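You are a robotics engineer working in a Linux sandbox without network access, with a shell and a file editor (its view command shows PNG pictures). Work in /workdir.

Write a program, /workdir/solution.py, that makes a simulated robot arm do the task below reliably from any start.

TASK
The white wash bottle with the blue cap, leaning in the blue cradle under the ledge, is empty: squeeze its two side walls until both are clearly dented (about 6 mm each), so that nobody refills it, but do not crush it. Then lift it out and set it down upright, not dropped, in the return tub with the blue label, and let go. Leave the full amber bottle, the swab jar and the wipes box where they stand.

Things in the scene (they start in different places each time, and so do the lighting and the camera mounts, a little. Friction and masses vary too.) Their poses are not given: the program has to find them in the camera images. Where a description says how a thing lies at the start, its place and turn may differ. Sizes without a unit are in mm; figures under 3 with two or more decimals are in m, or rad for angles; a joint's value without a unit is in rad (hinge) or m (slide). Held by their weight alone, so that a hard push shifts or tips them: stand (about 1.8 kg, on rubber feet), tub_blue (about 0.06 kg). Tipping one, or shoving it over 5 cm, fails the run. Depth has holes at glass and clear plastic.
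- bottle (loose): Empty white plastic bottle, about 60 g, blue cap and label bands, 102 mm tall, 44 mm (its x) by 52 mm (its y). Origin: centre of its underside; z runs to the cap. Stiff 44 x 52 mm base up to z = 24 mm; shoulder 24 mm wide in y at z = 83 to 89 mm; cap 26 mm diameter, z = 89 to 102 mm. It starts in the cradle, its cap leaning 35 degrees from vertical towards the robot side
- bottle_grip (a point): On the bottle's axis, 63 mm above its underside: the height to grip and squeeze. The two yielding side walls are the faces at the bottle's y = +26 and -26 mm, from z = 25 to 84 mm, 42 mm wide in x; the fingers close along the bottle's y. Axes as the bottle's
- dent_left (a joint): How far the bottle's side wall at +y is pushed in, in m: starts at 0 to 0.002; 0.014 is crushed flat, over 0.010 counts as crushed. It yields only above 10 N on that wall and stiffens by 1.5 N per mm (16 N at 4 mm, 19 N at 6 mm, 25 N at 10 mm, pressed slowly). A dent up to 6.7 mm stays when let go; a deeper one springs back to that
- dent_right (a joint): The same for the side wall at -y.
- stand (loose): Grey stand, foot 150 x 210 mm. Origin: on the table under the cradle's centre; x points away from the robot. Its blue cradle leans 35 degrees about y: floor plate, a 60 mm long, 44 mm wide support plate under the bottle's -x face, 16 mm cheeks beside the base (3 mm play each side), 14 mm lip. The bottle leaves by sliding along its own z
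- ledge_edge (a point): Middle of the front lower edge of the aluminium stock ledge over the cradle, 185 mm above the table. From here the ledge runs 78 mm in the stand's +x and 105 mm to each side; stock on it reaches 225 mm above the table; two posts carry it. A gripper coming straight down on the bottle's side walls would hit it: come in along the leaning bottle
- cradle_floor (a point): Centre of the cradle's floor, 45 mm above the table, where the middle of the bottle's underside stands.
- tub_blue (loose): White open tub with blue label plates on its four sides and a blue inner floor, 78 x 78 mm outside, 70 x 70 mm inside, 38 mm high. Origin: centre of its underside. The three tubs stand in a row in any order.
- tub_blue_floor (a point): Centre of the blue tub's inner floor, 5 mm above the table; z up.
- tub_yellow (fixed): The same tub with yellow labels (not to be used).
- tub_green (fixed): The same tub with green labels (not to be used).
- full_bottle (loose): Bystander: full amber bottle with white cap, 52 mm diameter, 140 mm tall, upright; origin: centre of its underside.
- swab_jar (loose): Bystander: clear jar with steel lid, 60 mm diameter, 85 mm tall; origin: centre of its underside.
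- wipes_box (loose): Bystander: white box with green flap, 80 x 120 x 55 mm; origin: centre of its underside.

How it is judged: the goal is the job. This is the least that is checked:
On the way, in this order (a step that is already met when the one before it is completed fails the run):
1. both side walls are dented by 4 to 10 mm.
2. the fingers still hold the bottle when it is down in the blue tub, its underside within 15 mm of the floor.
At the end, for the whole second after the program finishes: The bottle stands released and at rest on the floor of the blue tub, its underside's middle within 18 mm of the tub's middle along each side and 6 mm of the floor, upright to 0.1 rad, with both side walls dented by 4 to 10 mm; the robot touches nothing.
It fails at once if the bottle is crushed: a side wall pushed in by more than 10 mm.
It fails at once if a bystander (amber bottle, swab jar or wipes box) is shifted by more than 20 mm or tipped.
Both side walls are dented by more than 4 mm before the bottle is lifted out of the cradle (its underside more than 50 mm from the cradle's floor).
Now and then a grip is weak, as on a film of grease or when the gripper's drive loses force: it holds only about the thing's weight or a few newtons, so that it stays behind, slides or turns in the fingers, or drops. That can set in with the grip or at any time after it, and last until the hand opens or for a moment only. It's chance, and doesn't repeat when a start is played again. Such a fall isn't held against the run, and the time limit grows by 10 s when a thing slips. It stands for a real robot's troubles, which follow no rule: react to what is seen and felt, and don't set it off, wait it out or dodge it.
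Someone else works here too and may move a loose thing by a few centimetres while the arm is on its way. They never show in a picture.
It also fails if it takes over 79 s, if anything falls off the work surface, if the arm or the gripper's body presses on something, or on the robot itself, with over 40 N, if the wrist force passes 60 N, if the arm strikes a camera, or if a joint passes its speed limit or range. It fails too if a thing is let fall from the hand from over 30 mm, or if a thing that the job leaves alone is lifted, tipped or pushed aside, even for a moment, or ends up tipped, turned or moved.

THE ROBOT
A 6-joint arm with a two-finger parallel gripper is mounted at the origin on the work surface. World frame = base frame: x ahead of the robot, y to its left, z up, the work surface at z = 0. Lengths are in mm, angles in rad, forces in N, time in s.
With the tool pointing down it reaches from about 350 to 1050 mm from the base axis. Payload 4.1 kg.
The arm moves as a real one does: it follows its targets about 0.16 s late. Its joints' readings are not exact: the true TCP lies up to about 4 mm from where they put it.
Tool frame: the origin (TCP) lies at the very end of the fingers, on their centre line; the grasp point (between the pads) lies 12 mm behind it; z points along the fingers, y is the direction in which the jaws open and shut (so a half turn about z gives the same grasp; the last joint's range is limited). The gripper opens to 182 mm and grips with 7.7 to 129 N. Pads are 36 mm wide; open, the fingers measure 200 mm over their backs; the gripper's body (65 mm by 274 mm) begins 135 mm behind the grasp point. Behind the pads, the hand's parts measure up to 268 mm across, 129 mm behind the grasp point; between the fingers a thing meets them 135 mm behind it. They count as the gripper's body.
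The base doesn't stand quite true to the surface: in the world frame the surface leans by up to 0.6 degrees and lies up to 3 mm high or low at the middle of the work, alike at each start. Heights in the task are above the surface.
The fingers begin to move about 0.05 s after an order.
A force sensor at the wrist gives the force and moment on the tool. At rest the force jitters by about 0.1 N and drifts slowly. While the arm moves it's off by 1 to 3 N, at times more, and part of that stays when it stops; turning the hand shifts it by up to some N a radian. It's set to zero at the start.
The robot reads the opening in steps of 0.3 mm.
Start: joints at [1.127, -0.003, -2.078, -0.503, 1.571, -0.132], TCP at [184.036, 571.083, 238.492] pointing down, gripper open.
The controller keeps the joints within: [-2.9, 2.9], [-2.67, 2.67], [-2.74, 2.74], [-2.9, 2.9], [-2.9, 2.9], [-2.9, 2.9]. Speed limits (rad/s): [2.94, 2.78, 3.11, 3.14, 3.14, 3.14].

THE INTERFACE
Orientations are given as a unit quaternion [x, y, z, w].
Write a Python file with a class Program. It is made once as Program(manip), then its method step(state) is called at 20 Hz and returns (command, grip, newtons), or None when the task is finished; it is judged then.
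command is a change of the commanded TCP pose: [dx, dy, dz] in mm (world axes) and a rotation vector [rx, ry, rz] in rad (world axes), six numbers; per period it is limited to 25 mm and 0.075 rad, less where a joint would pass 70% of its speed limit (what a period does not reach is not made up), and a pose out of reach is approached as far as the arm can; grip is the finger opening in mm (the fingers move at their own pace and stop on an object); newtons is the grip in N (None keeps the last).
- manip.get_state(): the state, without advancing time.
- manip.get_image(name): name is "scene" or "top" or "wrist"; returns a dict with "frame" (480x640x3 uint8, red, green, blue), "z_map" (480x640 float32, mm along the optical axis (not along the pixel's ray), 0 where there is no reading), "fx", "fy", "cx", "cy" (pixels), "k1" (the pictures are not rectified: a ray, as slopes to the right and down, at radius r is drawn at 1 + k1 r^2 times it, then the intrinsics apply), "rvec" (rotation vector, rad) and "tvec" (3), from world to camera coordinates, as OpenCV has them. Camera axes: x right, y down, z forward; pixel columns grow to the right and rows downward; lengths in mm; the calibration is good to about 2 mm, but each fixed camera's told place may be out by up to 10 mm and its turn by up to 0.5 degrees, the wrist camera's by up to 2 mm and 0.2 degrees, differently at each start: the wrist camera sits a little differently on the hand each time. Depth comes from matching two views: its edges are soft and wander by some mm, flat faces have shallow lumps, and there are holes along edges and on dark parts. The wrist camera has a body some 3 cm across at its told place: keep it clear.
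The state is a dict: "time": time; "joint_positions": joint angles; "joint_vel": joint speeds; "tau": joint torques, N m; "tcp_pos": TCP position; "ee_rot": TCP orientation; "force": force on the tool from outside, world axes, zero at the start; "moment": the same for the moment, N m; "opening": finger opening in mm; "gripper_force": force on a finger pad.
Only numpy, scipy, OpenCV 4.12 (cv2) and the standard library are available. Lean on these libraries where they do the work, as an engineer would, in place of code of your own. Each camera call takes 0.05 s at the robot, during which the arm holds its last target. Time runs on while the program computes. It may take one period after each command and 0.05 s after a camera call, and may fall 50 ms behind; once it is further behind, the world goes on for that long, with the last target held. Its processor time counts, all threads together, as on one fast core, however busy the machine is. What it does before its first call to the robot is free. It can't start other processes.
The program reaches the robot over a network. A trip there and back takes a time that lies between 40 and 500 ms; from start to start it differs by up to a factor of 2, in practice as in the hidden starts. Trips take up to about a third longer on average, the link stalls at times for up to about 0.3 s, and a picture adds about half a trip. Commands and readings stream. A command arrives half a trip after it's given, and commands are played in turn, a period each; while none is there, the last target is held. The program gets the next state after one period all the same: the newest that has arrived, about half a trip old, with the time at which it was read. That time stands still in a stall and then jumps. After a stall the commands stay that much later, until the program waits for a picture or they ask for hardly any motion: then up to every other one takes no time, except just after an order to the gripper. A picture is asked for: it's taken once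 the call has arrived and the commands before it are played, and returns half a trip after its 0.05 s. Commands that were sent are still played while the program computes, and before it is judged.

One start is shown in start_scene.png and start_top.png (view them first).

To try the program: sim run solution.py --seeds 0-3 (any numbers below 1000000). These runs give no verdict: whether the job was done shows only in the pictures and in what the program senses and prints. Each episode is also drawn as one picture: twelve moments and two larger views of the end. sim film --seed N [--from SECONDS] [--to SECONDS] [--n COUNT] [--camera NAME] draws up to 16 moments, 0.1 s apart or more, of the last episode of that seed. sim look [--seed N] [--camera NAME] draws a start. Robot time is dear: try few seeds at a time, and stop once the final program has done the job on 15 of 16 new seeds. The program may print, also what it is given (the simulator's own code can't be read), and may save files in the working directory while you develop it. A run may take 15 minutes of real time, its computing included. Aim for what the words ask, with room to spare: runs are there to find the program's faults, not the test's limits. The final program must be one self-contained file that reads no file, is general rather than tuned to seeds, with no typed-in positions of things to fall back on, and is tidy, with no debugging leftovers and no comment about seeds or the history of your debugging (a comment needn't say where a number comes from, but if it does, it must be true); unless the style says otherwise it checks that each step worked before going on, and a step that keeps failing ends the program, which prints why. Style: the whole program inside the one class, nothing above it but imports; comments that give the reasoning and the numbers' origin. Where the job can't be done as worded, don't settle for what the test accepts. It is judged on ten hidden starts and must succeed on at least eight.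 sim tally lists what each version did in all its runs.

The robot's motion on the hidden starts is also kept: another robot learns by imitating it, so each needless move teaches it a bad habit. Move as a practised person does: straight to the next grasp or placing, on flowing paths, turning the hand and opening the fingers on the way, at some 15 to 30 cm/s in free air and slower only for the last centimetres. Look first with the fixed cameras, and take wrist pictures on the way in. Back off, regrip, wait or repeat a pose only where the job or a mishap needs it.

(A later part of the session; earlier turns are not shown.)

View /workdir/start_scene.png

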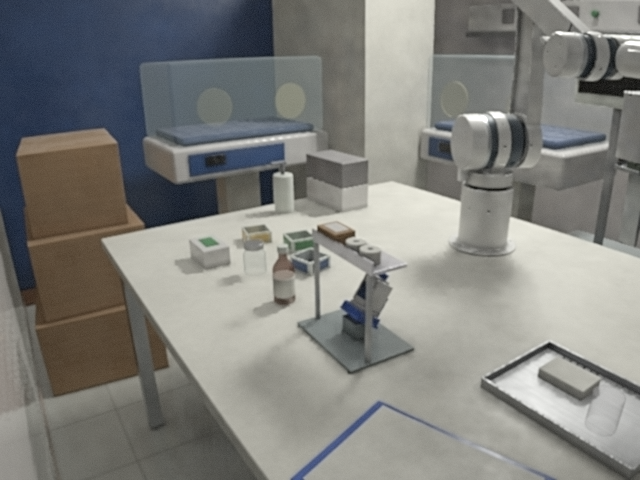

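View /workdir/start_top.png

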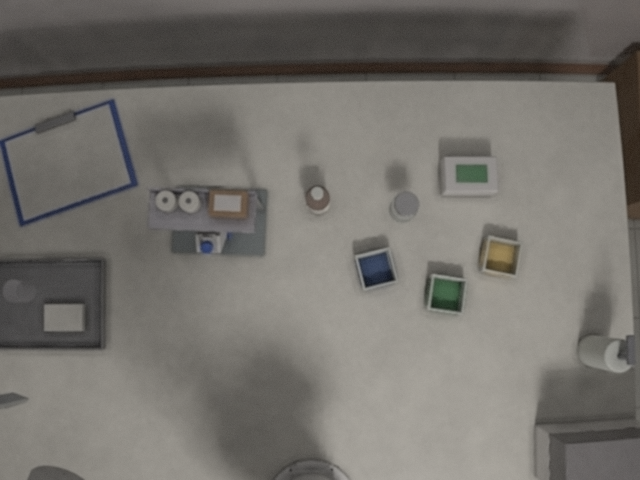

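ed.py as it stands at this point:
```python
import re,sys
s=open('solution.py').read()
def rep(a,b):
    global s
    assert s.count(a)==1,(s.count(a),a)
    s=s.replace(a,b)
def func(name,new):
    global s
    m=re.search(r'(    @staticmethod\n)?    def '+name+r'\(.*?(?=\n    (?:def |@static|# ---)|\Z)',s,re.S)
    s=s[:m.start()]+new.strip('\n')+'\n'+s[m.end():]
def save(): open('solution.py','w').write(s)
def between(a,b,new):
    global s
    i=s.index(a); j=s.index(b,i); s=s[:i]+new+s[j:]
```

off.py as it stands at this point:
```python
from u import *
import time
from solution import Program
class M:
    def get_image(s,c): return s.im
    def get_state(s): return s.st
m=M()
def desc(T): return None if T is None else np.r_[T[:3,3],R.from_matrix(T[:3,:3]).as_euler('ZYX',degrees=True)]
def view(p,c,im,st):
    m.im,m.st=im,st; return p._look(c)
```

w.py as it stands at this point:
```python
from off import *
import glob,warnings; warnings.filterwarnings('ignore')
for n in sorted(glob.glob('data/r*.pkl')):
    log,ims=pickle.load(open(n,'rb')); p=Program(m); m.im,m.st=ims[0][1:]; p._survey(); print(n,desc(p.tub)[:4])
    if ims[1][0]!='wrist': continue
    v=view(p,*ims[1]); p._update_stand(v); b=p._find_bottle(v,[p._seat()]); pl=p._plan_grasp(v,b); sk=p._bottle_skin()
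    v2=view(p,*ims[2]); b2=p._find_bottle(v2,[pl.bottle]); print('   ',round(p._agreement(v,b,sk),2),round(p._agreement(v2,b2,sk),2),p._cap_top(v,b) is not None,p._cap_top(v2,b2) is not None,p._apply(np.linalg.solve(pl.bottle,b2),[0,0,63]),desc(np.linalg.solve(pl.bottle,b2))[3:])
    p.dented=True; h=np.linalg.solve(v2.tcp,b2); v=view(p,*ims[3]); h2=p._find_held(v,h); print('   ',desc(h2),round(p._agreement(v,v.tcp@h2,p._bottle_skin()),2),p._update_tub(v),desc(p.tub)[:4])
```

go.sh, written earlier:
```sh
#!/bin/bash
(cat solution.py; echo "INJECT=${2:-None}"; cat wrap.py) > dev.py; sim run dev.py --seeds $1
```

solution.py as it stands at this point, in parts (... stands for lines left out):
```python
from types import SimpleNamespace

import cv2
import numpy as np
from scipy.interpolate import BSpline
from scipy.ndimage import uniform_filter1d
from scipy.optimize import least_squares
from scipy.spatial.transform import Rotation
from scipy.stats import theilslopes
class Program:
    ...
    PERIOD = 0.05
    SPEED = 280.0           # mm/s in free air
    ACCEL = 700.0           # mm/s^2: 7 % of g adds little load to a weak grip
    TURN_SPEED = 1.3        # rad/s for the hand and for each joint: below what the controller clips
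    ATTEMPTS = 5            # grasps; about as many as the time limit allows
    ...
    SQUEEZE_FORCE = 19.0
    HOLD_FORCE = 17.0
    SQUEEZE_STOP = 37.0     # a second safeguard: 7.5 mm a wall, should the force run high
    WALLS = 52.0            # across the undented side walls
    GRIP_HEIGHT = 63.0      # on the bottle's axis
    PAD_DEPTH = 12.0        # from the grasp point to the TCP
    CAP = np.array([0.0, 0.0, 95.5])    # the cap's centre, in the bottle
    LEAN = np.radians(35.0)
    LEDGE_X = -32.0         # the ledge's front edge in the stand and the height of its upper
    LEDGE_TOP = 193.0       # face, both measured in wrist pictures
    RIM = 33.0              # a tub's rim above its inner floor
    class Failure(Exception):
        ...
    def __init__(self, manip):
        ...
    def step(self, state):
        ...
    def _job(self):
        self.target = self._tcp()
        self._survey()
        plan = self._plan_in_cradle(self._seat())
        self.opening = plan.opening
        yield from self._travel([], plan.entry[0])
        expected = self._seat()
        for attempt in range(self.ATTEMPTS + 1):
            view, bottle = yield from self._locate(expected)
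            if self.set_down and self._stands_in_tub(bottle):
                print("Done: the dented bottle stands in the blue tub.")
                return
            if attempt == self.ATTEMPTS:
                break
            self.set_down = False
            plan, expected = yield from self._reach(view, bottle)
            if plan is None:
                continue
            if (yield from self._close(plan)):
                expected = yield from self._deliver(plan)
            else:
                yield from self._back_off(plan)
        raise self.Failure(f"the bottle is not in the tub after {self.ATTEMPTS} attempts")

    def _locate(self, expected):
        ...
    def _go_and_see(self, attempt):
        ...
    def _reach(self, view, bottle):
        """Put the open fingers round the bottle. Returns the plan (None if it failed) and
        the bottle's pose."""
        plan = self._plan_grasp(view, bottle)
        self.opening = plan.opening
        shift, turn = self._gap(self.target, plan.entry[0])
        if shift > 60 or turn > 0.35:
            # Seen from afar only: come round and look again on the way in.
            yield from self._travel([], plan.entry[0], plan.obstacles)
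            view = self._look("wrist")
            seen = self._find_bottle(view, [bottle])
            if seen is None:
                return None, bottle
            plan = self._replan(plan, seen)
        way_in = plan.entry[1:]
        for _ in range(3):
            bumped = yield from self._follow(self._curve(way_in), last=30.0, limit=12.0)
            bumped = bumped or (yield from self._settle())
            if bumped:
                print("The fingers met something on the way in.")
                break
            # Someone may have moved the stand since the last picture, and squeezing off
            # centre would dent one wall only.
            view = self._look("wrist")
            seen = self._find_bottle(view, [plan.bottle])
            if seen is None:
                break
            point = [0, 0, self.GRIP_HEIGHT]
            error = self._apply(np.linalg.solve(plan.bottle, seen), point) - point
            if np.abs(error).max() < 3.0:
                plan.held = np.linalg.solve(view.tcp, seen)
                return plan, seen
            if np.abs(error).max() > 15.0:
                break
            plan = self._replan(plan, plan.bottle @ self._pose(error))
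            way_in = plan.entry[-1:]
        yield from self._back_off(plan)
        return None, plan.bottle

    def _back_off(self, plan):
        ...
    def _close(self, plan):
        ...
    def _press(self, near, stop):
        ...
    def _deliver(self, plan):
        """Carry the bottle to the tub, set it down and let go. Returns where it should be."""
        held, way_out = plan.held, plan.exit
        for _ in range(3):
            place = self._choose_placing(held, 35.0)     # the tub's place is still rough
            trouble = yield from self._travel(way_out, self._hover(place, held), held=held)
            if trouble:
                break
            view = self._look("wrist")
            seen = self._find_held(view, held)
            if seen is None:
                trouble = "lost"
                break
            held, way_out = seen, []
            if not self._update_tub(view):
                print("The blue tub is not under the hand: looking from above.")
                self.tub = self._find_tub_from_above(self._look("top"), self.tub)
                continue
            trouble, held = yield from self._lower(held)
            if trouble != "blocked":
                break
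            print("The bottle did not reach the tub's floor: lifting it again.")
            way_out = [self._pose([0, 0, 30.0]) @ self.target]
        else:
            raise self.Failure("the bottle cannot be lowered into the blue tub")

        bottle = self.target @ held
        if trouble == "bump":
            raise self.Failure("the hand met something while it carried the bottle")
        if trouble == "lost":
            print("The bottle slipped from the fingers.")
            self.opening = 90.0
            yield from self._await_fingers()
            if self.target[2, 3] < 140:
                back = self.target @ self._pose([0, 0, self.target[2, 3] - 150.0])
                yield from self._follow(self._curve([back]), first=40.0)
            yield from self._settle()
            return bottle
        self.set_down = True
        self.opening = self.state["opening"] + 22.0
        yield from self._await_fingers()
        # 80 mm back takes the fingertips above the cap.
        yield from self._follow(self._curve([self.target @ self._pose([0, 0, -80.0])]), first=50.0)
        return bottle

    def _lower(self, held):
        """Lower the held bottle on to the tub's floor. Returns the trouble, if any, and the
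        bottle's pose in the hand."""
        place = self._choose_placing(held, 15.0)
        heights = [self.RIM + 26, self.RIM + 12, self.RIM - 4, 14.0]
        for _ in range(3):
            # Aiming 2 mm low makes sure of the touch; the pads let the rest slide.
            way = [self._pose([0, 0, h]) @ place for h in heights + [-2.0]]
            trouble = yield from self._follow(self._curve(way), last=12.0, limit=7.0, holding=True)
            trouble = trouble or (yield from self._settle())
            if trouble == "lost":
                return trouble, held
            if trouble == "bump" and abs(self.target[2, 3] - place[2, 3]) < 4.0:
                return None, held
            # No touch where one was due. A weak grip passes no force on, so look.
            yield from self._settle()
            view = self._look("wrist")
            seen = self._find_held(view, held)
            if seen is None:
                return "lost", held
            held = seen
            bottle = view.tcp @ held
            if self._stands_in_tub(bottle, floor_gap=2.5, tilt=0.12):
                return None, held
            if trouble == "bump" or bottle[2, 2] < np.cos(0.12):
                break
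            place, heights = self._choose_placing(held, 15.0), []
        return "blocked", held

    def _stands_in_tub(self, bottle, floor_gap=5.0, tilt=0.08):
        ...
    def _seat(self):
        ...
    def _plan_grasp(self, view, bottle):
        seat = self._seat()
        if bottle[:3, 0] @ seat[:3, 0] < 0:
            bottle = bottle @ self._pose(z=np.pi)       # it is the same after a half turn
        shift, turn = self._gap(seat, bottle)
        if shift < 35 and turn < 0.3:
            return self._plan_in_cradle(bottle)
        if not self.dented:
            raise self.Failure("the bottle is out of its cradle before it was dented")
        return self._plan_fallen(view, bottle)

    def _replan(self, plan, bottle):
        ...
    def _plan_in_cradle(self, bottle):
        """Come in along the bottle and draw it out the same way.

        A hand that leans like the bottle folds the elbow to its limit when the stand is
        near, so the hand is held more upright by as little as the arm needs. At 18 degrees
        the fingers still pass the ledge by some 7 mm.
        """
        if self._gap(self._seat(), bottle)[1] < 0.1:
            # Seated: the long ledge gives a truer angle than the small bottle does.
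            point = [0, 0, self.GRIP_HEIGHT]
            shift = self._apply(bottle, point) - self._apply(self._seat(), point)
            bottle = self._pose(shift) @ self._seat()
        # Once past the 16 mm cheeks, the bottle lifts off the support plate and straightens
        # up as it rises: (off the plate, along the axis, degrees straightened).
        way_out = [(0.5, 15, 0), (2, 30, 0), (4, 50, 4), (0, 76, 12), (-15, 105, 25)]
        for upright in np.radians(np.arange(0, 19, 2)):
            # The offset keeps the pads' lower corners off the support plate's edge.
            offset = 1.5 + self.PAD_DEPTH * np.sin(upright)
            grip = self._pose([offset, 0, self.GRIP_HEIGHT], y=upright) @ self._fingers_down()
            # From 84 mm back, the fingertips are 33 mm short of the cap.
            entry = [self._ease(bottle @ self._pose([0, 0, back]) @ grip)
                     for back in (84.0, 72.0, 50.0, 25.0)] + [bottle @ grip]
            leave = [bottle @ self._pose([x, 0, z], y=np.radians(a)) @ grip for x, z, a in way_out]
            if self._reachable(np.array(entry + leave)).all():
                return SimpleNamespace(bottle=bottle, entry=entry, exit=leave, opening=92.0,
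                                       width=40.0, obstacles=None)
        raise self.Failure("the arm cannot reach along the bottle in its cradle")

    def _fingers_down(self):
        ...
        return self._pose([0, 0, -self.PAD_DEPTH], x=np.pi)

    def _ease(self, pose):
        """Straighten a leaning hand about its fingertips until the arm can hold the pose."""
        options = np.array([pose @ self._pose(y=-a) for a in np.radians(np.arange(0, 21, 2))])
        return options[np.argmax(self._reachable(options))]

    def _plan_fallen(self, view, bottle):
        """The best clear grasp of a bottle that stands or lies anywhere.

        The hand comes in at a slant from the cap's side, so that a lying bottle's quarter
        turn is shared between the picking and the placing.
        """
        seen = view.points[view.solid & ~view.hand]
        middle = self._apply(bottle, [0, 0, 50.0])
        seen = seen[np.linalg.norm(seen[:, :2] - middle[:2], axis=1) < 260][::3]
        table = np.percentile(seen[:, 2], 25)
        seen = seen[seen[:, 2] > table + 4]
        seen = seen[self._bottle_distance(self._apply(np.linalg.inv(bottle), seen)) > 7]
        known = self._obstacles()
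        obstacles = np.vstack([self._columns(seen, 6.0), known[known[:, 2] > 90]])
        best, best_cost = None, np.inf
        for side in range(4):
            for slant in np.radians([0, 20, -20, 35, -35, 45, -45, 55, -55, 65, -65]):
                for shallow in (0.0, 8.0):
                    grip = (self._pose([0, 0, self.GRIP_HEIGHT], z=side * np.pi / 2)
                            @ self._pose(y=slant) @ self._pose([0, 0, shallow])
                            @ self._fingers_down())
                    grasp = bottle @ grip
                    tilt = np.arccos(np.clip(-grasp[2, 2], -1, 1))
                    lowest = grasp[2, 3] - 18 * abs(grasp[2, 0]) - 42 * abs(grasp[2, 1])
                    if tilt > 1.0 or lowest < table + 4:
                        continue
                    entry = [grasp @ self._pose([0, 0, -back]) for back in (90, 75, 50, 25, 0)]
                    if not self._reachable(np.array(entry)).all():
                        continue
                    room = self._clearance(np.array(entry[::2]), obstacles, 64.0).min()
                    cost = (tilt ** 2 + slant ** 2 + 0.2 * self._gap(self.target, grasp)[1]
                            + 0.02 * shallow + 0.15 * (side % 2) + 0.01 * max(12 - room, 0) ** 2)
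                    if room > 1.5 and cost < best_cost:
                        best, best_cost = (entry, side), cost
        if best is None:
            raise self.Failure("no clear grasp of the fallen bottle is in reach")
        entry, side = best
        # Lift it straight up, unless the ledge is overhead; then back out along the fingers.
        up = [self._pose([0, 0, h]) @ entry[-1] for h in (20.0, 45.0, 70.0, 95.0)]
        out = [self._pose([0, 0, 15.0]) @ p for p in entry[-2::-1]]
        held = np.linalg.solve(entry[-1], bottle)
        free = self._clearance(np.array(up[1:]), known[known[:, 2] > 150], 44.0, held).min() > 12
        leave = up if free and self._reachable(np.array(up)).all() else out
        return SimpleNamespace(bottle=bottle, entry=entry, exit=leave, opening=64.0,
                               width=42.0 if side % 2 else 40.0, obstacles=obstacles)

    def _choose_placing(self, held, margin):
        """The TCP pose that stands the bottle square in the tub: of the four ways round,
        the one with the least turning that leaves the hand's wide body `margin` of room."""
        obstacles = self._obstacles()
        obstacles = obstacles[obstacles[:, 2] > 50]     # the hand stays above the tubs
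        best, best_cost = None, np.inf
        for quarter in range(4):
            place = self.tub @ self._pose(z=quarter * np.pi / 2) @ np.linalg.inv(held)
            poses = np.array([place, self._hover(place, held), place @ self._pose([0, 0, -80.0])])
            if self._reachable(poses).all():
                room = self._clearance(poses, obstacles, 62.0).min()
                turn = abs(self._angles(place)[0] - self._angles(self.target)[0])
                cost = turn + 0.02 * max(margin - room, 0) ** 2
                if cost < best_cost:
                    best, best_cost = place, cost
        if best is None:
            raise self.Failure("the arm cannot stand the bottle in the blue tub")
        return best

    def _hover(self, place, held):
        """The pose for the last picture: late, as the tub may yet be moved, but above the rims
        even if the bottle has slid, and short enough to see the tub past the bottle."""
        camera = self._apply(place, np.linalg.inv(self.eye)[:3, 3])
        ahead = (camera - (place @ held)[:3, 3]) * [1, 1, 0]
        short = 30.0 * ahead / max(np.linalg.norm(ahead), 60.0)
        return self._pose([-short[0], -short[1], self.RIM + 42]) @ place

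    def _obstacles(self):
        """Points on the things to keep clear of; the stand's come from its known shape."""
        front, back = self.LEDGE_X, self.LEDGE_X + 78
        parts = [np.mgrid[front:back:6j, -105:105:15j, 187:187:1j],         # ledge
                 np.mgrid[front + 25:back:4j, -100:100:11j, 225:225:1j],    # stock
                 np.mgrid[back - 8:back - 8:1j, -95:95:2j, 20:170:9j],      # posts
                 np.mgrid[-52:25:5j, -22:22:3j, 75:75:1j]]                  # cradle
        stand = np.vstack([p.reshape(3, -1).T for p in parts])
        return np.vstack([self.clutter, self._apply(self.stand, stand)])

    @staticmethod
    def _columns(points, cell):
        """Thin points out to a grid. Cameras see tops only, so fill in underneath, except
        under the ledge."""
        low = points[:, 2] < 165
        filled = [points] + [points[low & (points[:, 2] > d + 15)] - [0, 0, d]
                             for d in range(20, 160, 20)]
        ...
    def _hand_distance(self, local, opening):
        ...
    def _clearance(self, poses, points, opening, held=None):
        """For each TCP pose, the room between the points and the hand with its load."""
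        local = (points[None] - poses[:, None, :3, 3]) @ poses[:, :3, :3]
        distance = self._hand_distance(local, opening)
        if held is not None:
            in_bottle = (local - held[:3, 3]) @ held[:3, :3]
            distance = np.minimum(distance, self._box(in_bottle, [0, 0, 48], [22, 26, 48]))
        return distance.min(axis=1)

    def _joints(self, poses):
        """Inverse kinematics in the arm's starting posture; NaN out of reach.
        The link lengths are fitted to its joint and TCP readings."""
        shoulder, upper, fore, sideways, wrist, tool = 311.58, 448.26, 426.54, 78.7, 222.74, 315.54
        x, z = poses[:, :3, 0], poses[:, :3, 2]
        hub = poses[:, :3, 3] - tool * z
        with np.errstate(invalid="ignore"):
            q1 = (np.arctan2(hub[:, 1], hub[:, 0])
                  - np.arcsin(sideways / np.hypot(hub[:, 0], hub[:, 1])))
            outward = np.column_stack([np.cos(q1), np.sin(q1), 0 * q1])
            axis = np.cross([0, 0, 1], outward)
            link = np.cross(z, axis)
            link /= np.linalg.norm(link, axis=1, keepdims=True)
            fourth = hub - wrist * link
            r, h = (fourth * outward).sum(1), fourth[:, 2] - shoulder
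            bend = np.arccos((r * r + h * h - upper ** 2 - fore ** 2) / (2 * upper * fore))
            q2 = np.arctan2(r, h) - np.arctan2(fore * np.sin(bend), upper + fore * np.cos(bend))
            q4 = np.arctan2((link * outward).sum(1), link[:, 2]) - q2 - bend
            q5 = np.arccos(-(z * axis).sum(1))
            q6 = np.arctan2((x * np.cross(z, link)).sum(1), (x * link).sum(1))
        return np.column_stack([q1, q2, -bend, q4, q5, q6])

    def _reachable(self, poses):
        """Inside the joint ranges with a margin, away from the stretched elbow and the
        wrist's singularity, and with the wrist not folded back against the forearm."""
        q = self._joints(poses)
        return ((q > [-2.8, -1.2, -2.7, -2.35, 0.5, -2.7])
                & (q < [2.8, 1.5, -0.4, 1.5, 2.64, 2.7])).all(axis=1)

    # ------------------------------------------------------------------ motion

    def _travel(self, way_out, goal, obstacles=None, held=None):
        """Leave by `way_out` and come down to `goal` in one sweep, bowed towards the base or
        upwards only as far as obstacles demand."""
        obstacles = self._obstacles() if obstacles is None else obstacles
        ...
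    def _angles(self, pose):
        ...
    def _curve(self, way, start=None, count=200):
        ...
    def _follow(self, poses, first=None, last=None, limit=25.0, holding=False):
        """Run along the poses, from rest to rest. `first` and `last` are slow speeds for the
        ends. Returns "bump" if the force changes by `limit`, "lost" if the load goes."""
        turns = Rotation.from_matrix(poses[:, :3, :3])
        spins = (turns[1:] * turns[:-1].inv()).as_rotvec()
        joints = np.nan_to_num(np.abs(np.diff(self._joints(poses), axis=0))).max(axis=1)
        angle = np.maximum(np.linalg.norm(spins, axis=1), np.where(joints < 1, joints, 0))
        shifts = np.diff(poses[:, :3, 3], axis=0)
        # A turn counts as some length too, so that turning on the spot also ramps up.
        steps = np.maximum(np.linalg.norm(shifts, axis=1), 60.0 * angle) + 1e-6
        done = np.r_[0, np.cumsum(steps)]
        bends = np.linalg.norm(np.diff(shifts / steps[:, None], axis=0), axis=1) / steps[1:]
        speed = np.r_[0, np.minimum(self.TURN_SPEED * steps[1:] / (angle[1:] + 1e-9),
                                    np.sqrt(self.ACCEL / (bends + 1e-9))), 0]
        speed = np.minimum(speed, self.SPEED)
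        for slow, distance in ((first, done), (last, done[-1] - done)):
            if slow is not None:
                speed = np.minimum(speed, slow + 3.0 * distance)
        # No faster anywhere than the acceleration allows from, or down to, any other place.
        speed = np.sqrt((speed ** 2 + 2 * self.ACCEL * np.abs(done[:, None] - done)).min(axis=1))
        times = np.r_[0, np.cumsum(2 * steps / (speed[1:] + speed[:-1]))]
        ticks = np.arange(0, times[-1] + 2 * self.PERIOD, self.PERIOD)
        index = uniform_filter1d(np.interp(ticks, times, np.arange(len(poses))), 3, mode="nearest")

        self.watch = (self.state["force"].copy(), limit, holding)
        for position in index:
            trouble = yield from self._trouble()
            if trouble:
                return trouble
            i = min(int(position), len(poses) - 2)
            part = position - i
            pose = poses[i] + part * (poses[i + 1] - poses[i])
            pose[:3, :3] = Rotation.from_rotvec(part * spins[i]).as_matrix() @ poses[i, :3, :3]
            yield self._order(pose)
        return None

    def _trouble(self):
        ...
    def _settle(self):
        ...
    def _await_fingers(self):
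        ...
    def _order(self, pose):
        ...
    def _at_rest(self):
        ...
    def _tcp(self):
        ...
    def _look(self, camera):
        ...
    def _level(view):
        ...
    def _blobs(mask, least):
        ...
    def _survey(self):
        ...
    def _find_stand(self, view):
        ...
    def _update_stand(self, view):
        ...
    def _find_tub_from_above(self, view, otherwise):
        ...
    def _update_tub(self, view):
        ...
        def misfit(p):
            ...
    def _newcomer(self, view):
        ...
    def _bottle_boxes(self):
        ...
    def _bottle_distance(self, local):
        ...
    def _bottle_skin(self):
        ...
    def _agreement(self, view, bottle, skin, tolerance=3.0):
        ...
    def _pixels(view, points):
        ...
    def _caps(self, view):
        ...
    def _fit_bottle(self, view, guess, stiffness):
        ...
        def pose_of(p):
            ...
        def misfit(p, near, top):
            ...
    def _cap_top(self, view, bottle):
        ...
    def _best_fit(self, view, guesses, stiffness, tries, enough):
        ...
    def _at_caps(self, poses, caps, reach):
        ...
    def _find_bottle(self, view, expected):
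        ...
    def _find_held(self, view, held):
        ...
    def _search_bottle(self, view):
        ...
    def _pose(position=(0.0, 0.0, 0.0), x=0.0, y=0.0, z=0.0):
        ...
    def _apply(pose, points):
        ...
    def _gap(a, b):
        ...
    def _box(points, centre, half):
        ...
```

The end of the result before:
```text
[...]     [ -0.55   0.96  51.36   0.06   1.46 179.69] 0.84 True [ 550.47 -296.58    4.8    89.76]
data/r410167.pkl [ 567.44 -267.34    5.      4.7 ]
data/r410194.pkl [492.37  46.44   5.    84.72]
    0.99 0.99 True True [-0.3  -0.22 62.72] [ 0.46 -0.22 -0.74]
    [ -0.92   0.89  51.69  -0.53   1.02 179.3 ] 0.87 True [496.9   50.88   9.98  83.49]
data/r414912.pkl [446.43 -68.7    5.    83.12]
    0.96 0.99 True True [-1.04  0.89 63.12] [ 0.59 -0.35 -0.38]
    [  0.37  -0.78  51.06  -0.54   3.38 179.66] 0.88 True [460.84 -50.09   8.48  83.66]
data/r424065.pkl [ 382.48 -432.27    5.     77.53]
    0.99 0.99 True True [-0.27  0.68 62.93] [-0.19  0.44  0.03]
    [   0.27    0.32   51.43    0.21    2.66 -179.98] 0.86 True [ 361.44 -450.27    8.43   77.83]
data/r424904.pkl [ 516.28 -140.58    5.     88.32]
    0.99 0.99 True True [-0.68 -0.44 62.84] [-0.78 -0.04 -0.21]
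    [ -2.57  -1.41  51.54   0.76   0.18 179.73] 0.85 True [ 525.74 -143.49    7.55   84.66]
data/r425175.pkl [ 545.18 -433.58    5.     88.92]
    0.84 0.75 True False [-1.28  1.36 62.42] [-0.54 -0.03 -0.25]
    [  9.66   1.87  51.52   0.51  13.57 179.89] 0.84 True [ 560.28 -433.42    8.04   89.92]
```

```bash
cd /workdir; ./go.sh 6 "(6,6,60)" ; ./go.sh 12 "(24,6,60)"; ./go.sh 13 "(34,6,60)"; ./go.sh 14 "(44,6,60)"
```

```text
seed 6: ran (21.36 s, 0.31 s of it while the program computed)
  peaks (forces smoothed over 0.04 s; joint_speed as a share of its limit): {'wrist_N': 5.68, 'joint_speed': 0.42}
  printed:
    LOG r535610
    0.2 top [703.   92.5   0.1   7.2] [ 567.4 -267.3    5.     4.7]
    3.6 stand [702.3  93.5   5.7   5.5]
    3.6 fit 2 [703.6  91.6  51.8   5.9 -36.1  -1.2] ('0.95', True) inhand [  4.8   0.1 131.8   1.1   1.2 178.3]
    5.3 fit 2 [701.7  92.4  50.8   4.7 -35.3  -0.1] ('0.98', True) inhand [ -3.5   0.6  51.6   0.7   0.2 179.4]
    7.4 press True 39.2 19.0 [ 0.2 -1.1 -4.8] [0. 0. 0.]
    8.4 trouble lost [ 2.9 -0.8 -3.9]
    The bottle slipped from the fingers.
    9.4 stand [704.   94.4   5.9   5.5]
    9.4 fit 4 [703.4  92.5  52.2   6.3 -36.5  -1.2] ('0.74', True) inhand [ 19.1   0.6 125.7  -0.7  14.7 179.1]
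    11.6 fit 2 [701.7  92.8  51.4   4.6 -36.3   0. ] ('0.96', True) inhand [ -2.4   0.6  51.4   0.7   1.2 179.5]
    12.9 press True 39.2 17.0 [ 0.1  0.2 -1.7] [0. 0. 0.]
    16.3 fit 21 [ 535.8 -257.8   82.2    4.6    1.4    0.4] ('0.89', True) inhand [ -3.6   0.6  51.    0.7  -0.2 179.7]
    16.3 tub True [ 568.9 -265.     8.8   10.5]
    18.4 fit 18 [ 570.  -264.2    8.3   10.5   -0.2    0.1] ('0.91', True) inhand [ -3.2   0.   51.    0.7  -0.2 179.8]
    18.4 lower None [ 1.2  0.6 -0.6  0.  -0.2  0.1]
    19.9 fit 3 [ 570.6 -263.6    8.1   10.7   -0.2    0. ] ('0.92', True) inhand [ -0.7   2.1 123.7   0.6  -0.1 179.6]
    Done: the dented bottle stands in the blue tub.
    19.9 end
seed 6 drawn, picture: /workdir/pics/film_20_6.png
1 run
seed 12: ran (14.96 s, 0.51 s of it while the program computed)
  peaks (forces smoothed over 0.04 s; joint_speed as a share of its limit): {'wrist_N': 7.43, 'joint_speed': 0.42}
  printed:
    LOG r554140
    0.2 top [549.1 192.7  -0.5   1.4] [602.6  12.3   5.    0.7]
    3.0 stand [544.7 184.8   6.3   0.7]
    3.0 fit 2 [542.1 185.6  50.9   0.7 -34.    0.3] ('0.87', True) inhand [  24.3    5.9  125.8    0.7   12.7 -179.7]
    4.9 fit 3 [543.  185.6  51.5   0.8 -35.5  -0. ] ('0.87', False) inhand [  4.8   0.2  51.8  -0.1   8.4 180. ]
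    7.0 press True 39.2 19.0 [-0.3  0.1 -6.1] [0. 0. 0.]
    9.0 trouble lost [ 4.1 -0.4 -4.6]
    The bottle slipped from the fingers.
    10.3 stand [544.7 184.8   6.3   0.7]
    10.3 fit 3 None None inhand None
    10.3 fit 76 None None inhand None
    The bottle is not in the wrist picture: looking from above.
    13.4 fit 2 None None inhand None
    13.4 fit 96 [408.4 171.1  27.6  -0.1  89.7 142.5] ('0.87', False) inhand [ 40.7 -94.8 183.3  13.9 -89.7 -41.1]
    Stopped: no clear grasp of the fallen bottle is in reach.
    13.4 end
seed 12 drawn, picture: /workdir/pics/film_21_12.png
1 run
seed 13: stopped at 14.70 s: the arm or the gripper's body pressed on something with over 40 N (gripper body/arm wrist3 on table_c0) (14.7 s, 0.31 s of it while the program computed)
  peaks (forces smoothed over 0.04 s; joint_speed as a share of its limit): {'wrist_N': 38.78, 'joint_speed': 0.64}; upsets: ['tub_blue was moved 32 mm at 9.8 s']
  printed:
    LOG r569391
    0.3 top [641.8 317.8  -1.5  -1.8] [ 525.8 -179.7    5.     6.6]
    2.9 stand [629.1 311.1   6.4  -0.8]
    2.9 fit 3 [628.8 309.6  52.1  -0.1 -35.4  -0.7] ('1.00', True) inhand [  -5.2    7.8  122.5   -1.2    0.5 -179.7]
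    4.9 fit 2 [628.7 308.5  51.7  -1.7 -35.4  -0.3] ('0.96', True) inhand [ -2.5   1.9  52.1   0.7   0.3 179.2]
    7.2 press True 39.2 19.0 [ 0.6 -0.  -4.9] [0. 0. 0.]
    9.7 trouble lost [ 4.1 -0.4 -3.1]
    The bottle slipped from the fingers.
    10.9 fit 2 None None inhand None
    10.9 fit 132 [ 561.   145.5   26.8 -111.2   89.6 -111. ] ('0.92', False) inhand [  68.  -210.1  140.7  159.2  -87.7   26.6]
    13.0 fit 3 [560.2 145.4  24.6 127.4  89.8 126. ] ('0.72', False) inhand [-51.6  -6.8 125.2  -1.1 -55.4 179.2]
seed 13 drawn, picture: /workdir/pics/film_22_13.png
1 run
seed 14: ran (13.56 s, 0.29 s of it while the program computed)
  peaks (forces smoothed over 0.04 s; joint_speed as a share of its limit): {'wrist_N': 5.47, 'joint_speed': 0.42}
  printed:
    LOG r583799
    0.3 top [568.  137.7  -0.5  -7.6] [601.2 -97.    5.   77.4]
    3.1 stand [563.9 129.3   5.7  -7.4]
    3.1 fit 3 [563.2 131.3  51.6  -7.4 -35.6   0.5] ('0.90', True) inhand [  23.2    5.6  127.1   -0.1   12.3 -179.1]
    5.1 fit 3 [561.3 129.4  50.1  -7.6 -34.6  -0.4] ('0.91', True) inhand [  1.6   2.2  52.4   0.1   5.5 179.5]
    7.2 press True 39.2 19.0 [-0.9  0.6 -5.5] [0. 0. 0.]
    10.2 trouble lost [ 4.1  0.4 -3.7]
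    The bottle slipped from the fingers.
    12.1 fit 2 None None inhand None
    12.1 fit 36 [549.2 -37.9  32.2  89.1  -0.2  95.1] ('0.85', False) inhand [ 81.9 -55.6 111.9 -12.    5.4 -86.5]
    Stopped: no clear grasp of the fallen bottle is in reach.
    12.1 end
seed 14 drawn, picture: /workdir/pics/film_23_14.png
1 run
```

View /workdir/pics/film_22_13.png

View /workdir/pics/film_21_12.png

View /workdir/pics/film_23_14.png

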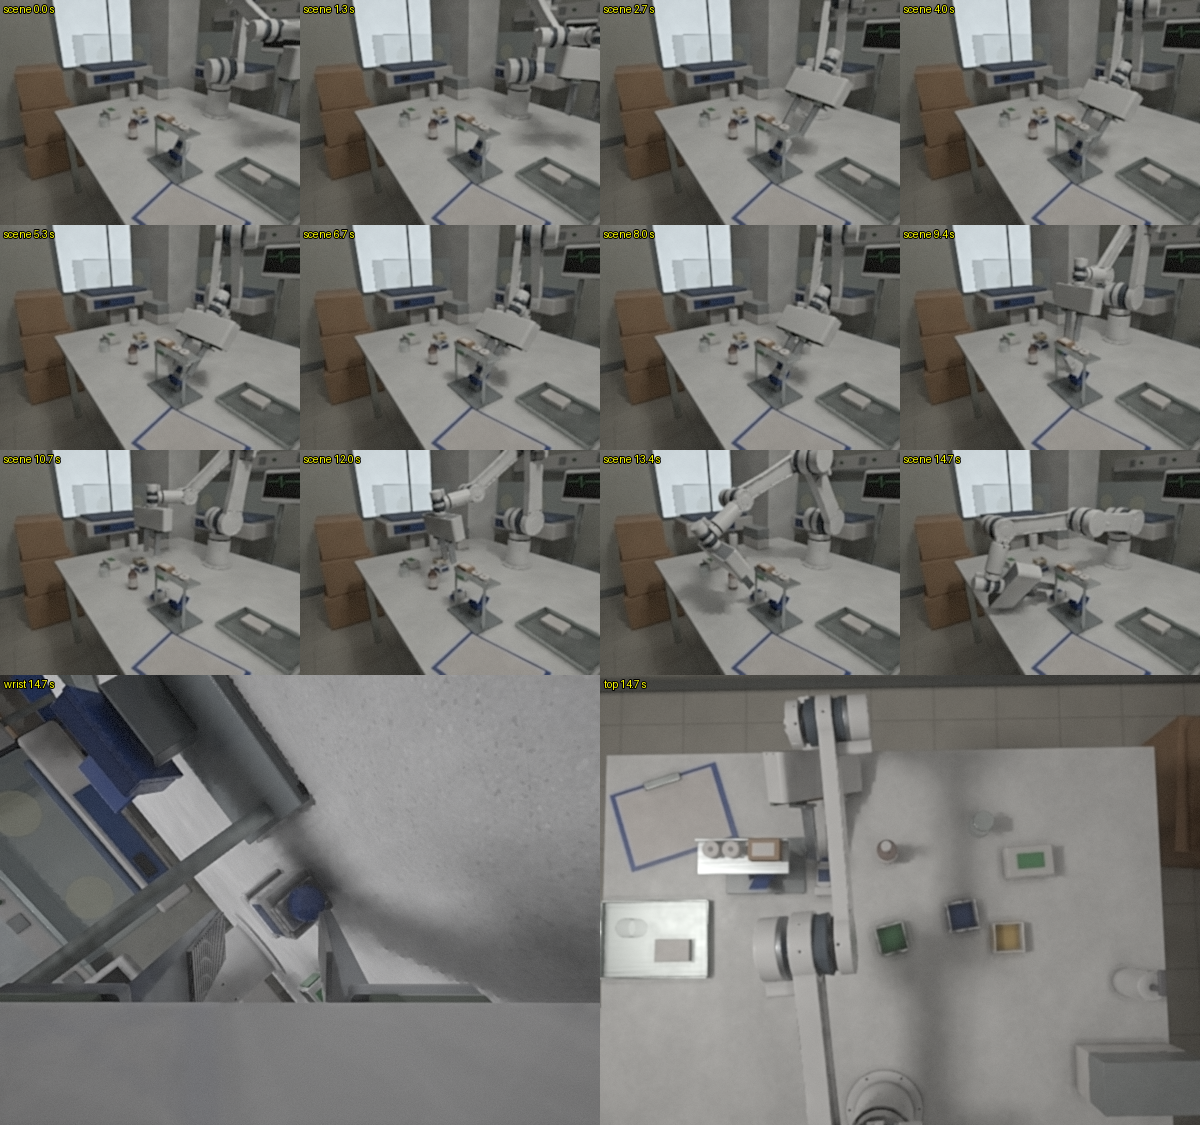

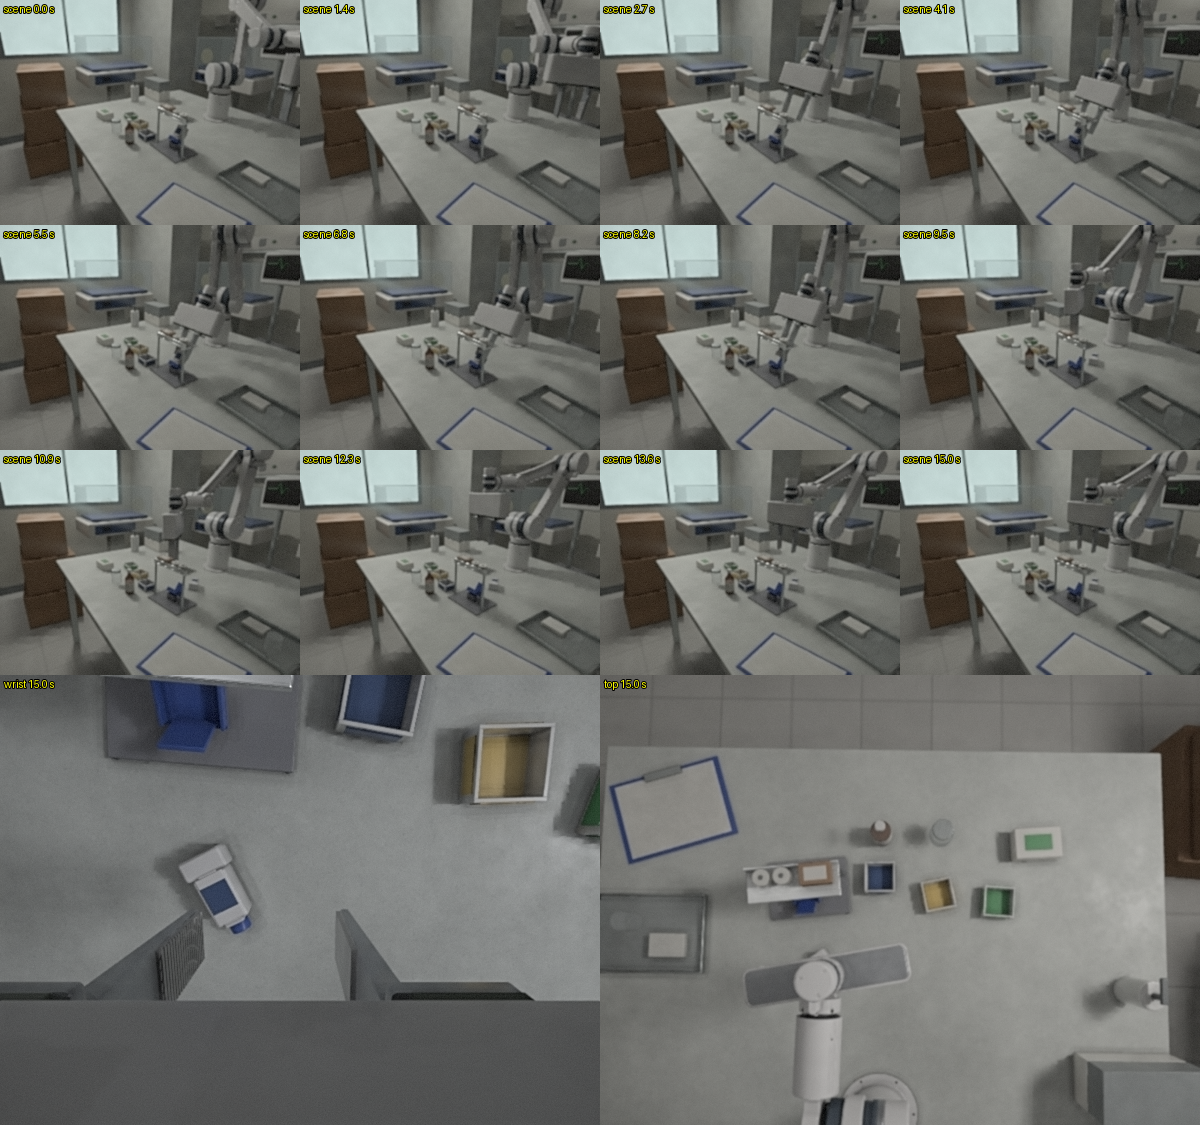

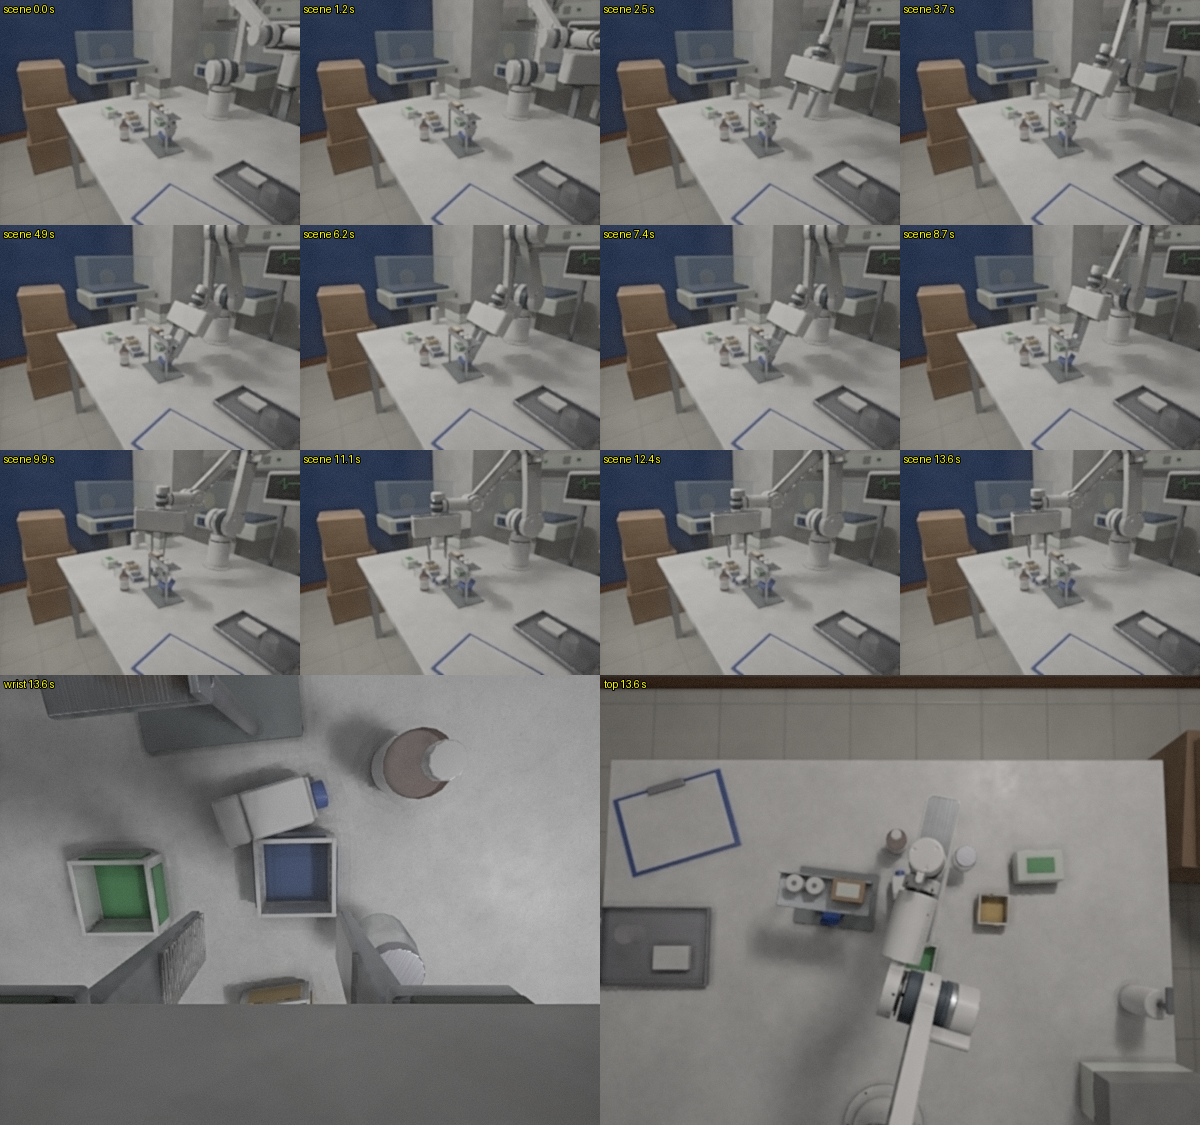

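```bash
cd /workdir; cat > e1.py <<'E'
from ed import *
rep("seen = self._find_bottle(view, [bottle])","seen = self._find_bottle(view, [plan.bottle])")
rep('''            if seen is None:
                return None, bottle
            plan = self._replan(plan, seen)''','''            if seen is None or self._gap(seen, plan.bottle)[1] > 0.2:
                return None, bottle
            plan = self._replan(plan, seen)''')
rep('''            if (yield from self._close(plan)):
                expected = yield from self._deliver(plan)
            else:
                yield from self._back_off(plan)
''','''            if not (yield from self._close(plan)):
                yield from self._back_off(plan)
            elif plan.placeable:
                expected = yield from self._deliver(plan)
            else:
                expected = yield from self._lay_aside(plan)
''')
between('''        bottle = self.target @ held
        if trouble == "bump":''','    def _lower(','''        self.set_down = trouble is None
        return (yield from self._let_go(held, trouble))

    def _lay_aside(self, plan):
        """Move an awkwardly lying bottle to where a better grasp is open. Returns its pose."""
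        print("The bottle cannot be stood up from where it lies: moving it to a clear spot.")
        place = self._choose_clear_spot(plan)
        above = self._pose([0, 0, 60.0]) @ place
        trouble = yield from self._travel(plan.exit, above, held=plan.held)
        if not trouble:
            trouble = yield from self._follow(self._curve([place]), last=12.0, limit=7.0, holding=True)
            trouble = trouble or (yield from self._settle())
            if trouble == "bump" and self.target[2, 3] < place[2, 3] + 12:
                trouble = None      # the table
        return (yield from self._let_go(plan.held, trouble))

    def _let_go(self, held, trouble):
        """End a carry: open the fingers and clear the bottle. Returns its last known pose."""
        if trouble == "bump":
            raise self.Failure("the hand met something while it carried the bottle")
        bottle = self.target @ held
        self.opening = self.state["opening"] + 22.0
        yield from self._await_fingers()
        # 80 mm back takes the fingertips above the cap.
        back = 80.0
        if trouble == "lost":
            print("The bottle slipped from the fingers.")
            back = min(back, 150.0 - self.target[2, 3])
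        if back > 5:
            away = self._ease(self.target @ self._pose([0, 0, -back]))
            yield from self._follow(self._curve([away]), first=50.0)
        return bottle

''')
rep("width=40.0, obstacles=None)","width=40.0, obstacles=None, placeable=True)")
func('_plan_fallen','''
    def _plan_fallen(self, view, bottle):
        """The best clear grasp of a bottle that stands or lies anywhere.

        The hand comes in at a slant from the cap's side, so that a lying bottle's quarter
        turn is shared between the picking and the placing. A grasp from which the bottle
        cannot be stood in the tub is a last resort, good for moving it only.
        """
        table = self.stand[2, 3]
        seen = view.points[view.solid & ~view.hand]
        seen = seen[(np.linalg.norm(seen[:, :2] - bottle[:2, 3], axis=1) < 300)
                    & (seen[:, 2] > table + 5)][::3]
        seen = seen[self._bottle_distance(self._apply(np.linalg.inv(bottle), seen)) > 7]
        known = self._obstacles()
        obstacles = np.vstack([self._columns(seen, 6.0), known[known[:, 2] > 90]])
        best, best_cost = None, np.inf
        for cost, grasp, width, direct in sorted(self._grasps(bottle), key=lambda g: g[0]):
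            if cost > best_cost:
                break
            entry = [grasp @ self._pose([0, 0, -back]) for back in (90, 75, 50, 25, 0)]
            if not self._reachable(np.array(entry)).all():
                continue
            room = self._clearance(np.array(entry[::2]), obstacles, width + 16).min()
            if room < 1.5:
                continue
            placeable = direct and self._placings(np.linalg.solve(grasp, bottle)) != []
            cost += 0.01 * max(12 - room, 0) ** 2 + 4.0 * (direct and not placeable)
            if cost < best_cost:
                best_cost = cost
                best = SimpleNamespace(bottle=bottle, entry=entry, width=width, obstacles=obstacles,
                                       opening=width + 16 + min(room, 10), placeable=placeable)
        if best is None:
            raise self.Failure("no clear grasp of the fallen bottle is in reach")
        # Lift it straight up, unless the ledge is overhead; then back out along the fingers.
        grasp = best.entry[-1]
        up = np.array([self._pose([0, 0, h]) @ grasp for h in (20.0, 45.0, 70.0, 95.0)])
        room = self._clearance(up, known[known[:, 2] > 150], 44.0, np.linalg.solve(grasp, bottle))
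        if room.min() > 12 and self._reachable(up).all():
            best.exit = list(up)
        else:
            best.exit = [self._pose([0, 0, 15.0]) @ p for p in best.entry[-2::-1]]
        return best

    def _grasps(self, bottle):
        """Grasps from above that keep the pads off the table, as (cost, TCP pose, the bottle's
        width there, whether the fingers would stay above the tub's rim)."""
        slants = np.radians([0, 20, -20, 35, -35, 45, -45, 55, -55, 70, -70, 90, -90])
        for side, slant, height, shallow in product(range(4), slants, (63, 48, 80, 12), (0, 8)):
            grasp = (bottle @ self._pose([0, 0, height], z=side * np.pi / 2) @ self._pose(y=slant)
                     @ self._pose([0, 0, shallow]) @ self._fingers_down())
            tilt = np.arccos(np.clip(-grasp[2, 2], -1, 1))
            lowest = grasp[2, 3] - 18 * abs(grasp[2, 0]) - 42 * abs(grasp[2, 1])
            if tilt > 1.0 or lowest < self.stand[2, 3] + 4 or (height < 24 and abs(slant) < 1.5):
                continue
            width = ((52.0, 44.0) if height < 24 else (40.0, 42.0))[side % 2]
            direct = abs(slant) < 1.0 and height >= self.GRIP_HEIGHT
            cost = (tilt ** 2 + (slant ** 2 if direct else 4.0) + 0.02 * shallow + 0.15 * (side % 2)
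                    + 0.02 * abs(height - self.GRIP_HEIGHT) + 0.2 * self._gap(self.target, grasp)[1])
            yield cost, grasp, width, direct

    def _choose_clear_spot(self, plan):
        """The TCP pose that lays the bottle down near by with room for a slanted grasp."""
        obstacles = np.vstack([self._obstacles(), plan.obstacles[::4]])
        # It is laid on whichever face is lowest now.
        roll = np.pi / 2 * np.round(np.arctan2(plan.bottle[2, 1], -plan.bottle[2, 0]) / (np.pi / 2))
        rest = self.stand[2, 3] + (22.0 if abs(np.cos(roll)) > 0.5 else 26.0)
        here = plan.bottle[:2, 3]
        options = []
        for radius, bearing, turn in product(range(380, 640, 50), np.arange(-4, 5) * 0.14,
                                             (0.0, 0.8, -0.8, 1.5, -1.5)):
            bearing += np.arctan2(here[1], here[0])
            lying = (self._pose(z=bearing) @ self._pose([radius, 0, rest], z=turn)
                     @ self._pose(y=np.pi / 2))
            place = lying @ self._pose(z=roll) @ np.linalg.inv(plan.held)
            cost = np.linalg.norm(lying[:2, 3] - here) + 80 * self._gap(self.target, place)[1]
            options.append((cost, lying, place))
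        for _, lying, place in sorted(options, key=lambda option: option[0]):
            regrasp = lying @ self._pose([0, 0, self.GRIP_HEIGHT], y=-np.pi / 4) @ self._fingers_down()
            poses = np.array([p @ self._pose([0, 0, -back])
                              for p in (place, regrasp @ self._pose(z=np.pi)) for back in (0, 90)])
            if (self._reachable(poses).all() and self._clearance(poses, obstacles, 70.0).min() > 25
                    and self._clearance(poses[:1], obstacles, 70.0, plan.held)[0] > 25):
                return place
        raise self.Failure("there is no clear spot to lay the bottle on")
''')
func('_choose_placing','''
    def _placings(self, held):
        """The TCP poses, of the four ways round, that stand the bottle square in the tub,
        each with the room that it leaves the hand's wide body."""
        obstacles = self._obstacles()
        obstacles = obstacles[obstacles[:, 2] > 50]     # the hand stays above the tubs
        options = []
        for quarter in range(4):
            place = self.tub @ self._pose(z=quarter * np.pi / 2) @ np.linalg.inv(held)
            poses = np.array([place, self._hover(place, held), place @ self._pose([0, 0, -80.0])])
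            if self._reachable(poses).all():
                options.append((place, self._clearance(poses, obstacles, 62.0).min()))
        return [option for option in options if option[1] > 5]

    def _choose_placing(self, held, margin):
        """The placing with the least turning, unless it leaves less room than `margin`."""
        def cost(option):
            turn = abs(self._angles(option[0])[0] - self._angles(self.target)[0])
            return turn + 0.02 * max(margin - option[1], 0) ** 2

        options = self._placings(held)
        if not options:
            raise self.Failure("the arm cannot stand the bottle in the blue tub")
        return min(options, key=cost)[0]
''')
rep('''"""For each TCP pose, the room between the points and the hand with its load."""''','''"""For each TCP pose, the room between the points and the wrist, hand and load."""''')
rep('''        if held is not None:
            in_bottle''','''        for joint in self._arm(poses)[1:]:      # housings, taken as balls of 70 mm radius
            distance = np.fmin(distance, np.linalg.norm(points - joint[:, None], axis=2) - 70)
        if held is not None:
            in_bottle''')
rep('''    def _joints(self, poses):
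        """Inverse kinematics in the arm's starting posture; NaN out of reach.
        The link lengths are fitted to its joint and TCP readings."""''','''    def _arm(self, poses):
        """Inverse kinematics in the arm's starting posture: the joint angles (NaN out of
        reach) and the places of the fourth and fifth joints. The link lengths are fitted to
        the arm's joint and TCP readings."""''')
rep("return np.column_stack([q1, q2, -bend, q4, q5, q6])","return np.column_stack([q1, q2, -bend, q4, q5, q6]), fourth, hub")
func('_reachable','''
    def _reachable(self, poses):
        """Inside the joint ranges with a margin, away from the stretched elbow and the
        wrist's singularity, the wrist neither folded against the forearm nor near the table."""
        q, fourth, fifth = self._arm(poses)
        inside = (q > [-2.8, -1.2, -2.7, -2.35, 0.5, -2.7]) & (q < [2.8, 1.5, -0.4, 1.5, 2.64, 2.7])
        return inside.all(axis=1) & (fourth[:, 2] > 135) & (fifth[:, 2] > 170)
''')
rep("np.diff(self._joints(poses), axis=0)","np.diff(self._arm(poses)[0], axis=0)")
rep('''        turns = Rotation.from_matrix(poses[:, :3, :3])
''','''        if poses[:, 2, 2].max() > -0.35 or poses[:, 2, 3].min() < self.stand[2, 3]:
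            raise self.Failure("a planned move would take the hand into the table")
        turns = Rotation.from_matrix(poses[:, :3, :3])
''')
rep("from types import","from itertools import product\nfrom types import")
save()
E
python3 e1.py; cat > w.py <<'E'
from off import *
import warnings; warnings.filterwarnings('ignore')
for n in ('r554140','r583799'):
    log,ims=pickle.load(open(f'data/{n}.pkl','rb')); p=Program(m); m.im,m.st=ims[0][1:]; p._survey()
    for i in (1,2): v=view(p,*ims[i]); p._update_stand(v) if i==1 else 0
    p.dented=True; v=view(p,*ims[-1]); p.target=p._tcp(); b=p._search_bottle(v); t=time.time()
    try:
        pl=p._plan_grasp(v,b); print(desc(b),desc(pl.entry[-1]),desc(np.linalg.solve(pl.bottle,pl.entry[-1])),pl.placeable,pl.opening,time.time()-t)
        pl.held=np.linalg.solve(pl.entry[-1],pl.bottle); p.target=pl.entry[-1]; pc=p._choose_clear_spot(pl); print(desc(pc),(pc@pl.held).round(2),time.time()-t)
    except Exception as e: print(repr(e))
E
OMP_NUM_THREADS=1 python3 w.py
```

```text
[408.39 171.11  27.58  -0.07  89.65 142.49] [398.89 163.82  23.52  37.44  -0.27 179.79] [  -4.    0.   12. -180.   90.    0.] False 75.98721973766398 0.038968563079833984
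[328.39 279.16  24.32 -55.28   0.   180.  ] [[  0.     0.82  -0.57 335.23]
 [  0.     0.57   0.82 269.3 ]
 [  1.    -0.     0.    28.32]
 [  0.     0.     0.     1.  ]] 0.08100342750549316
Failure('no clear grasp of the fallen bottle is in reach')
```

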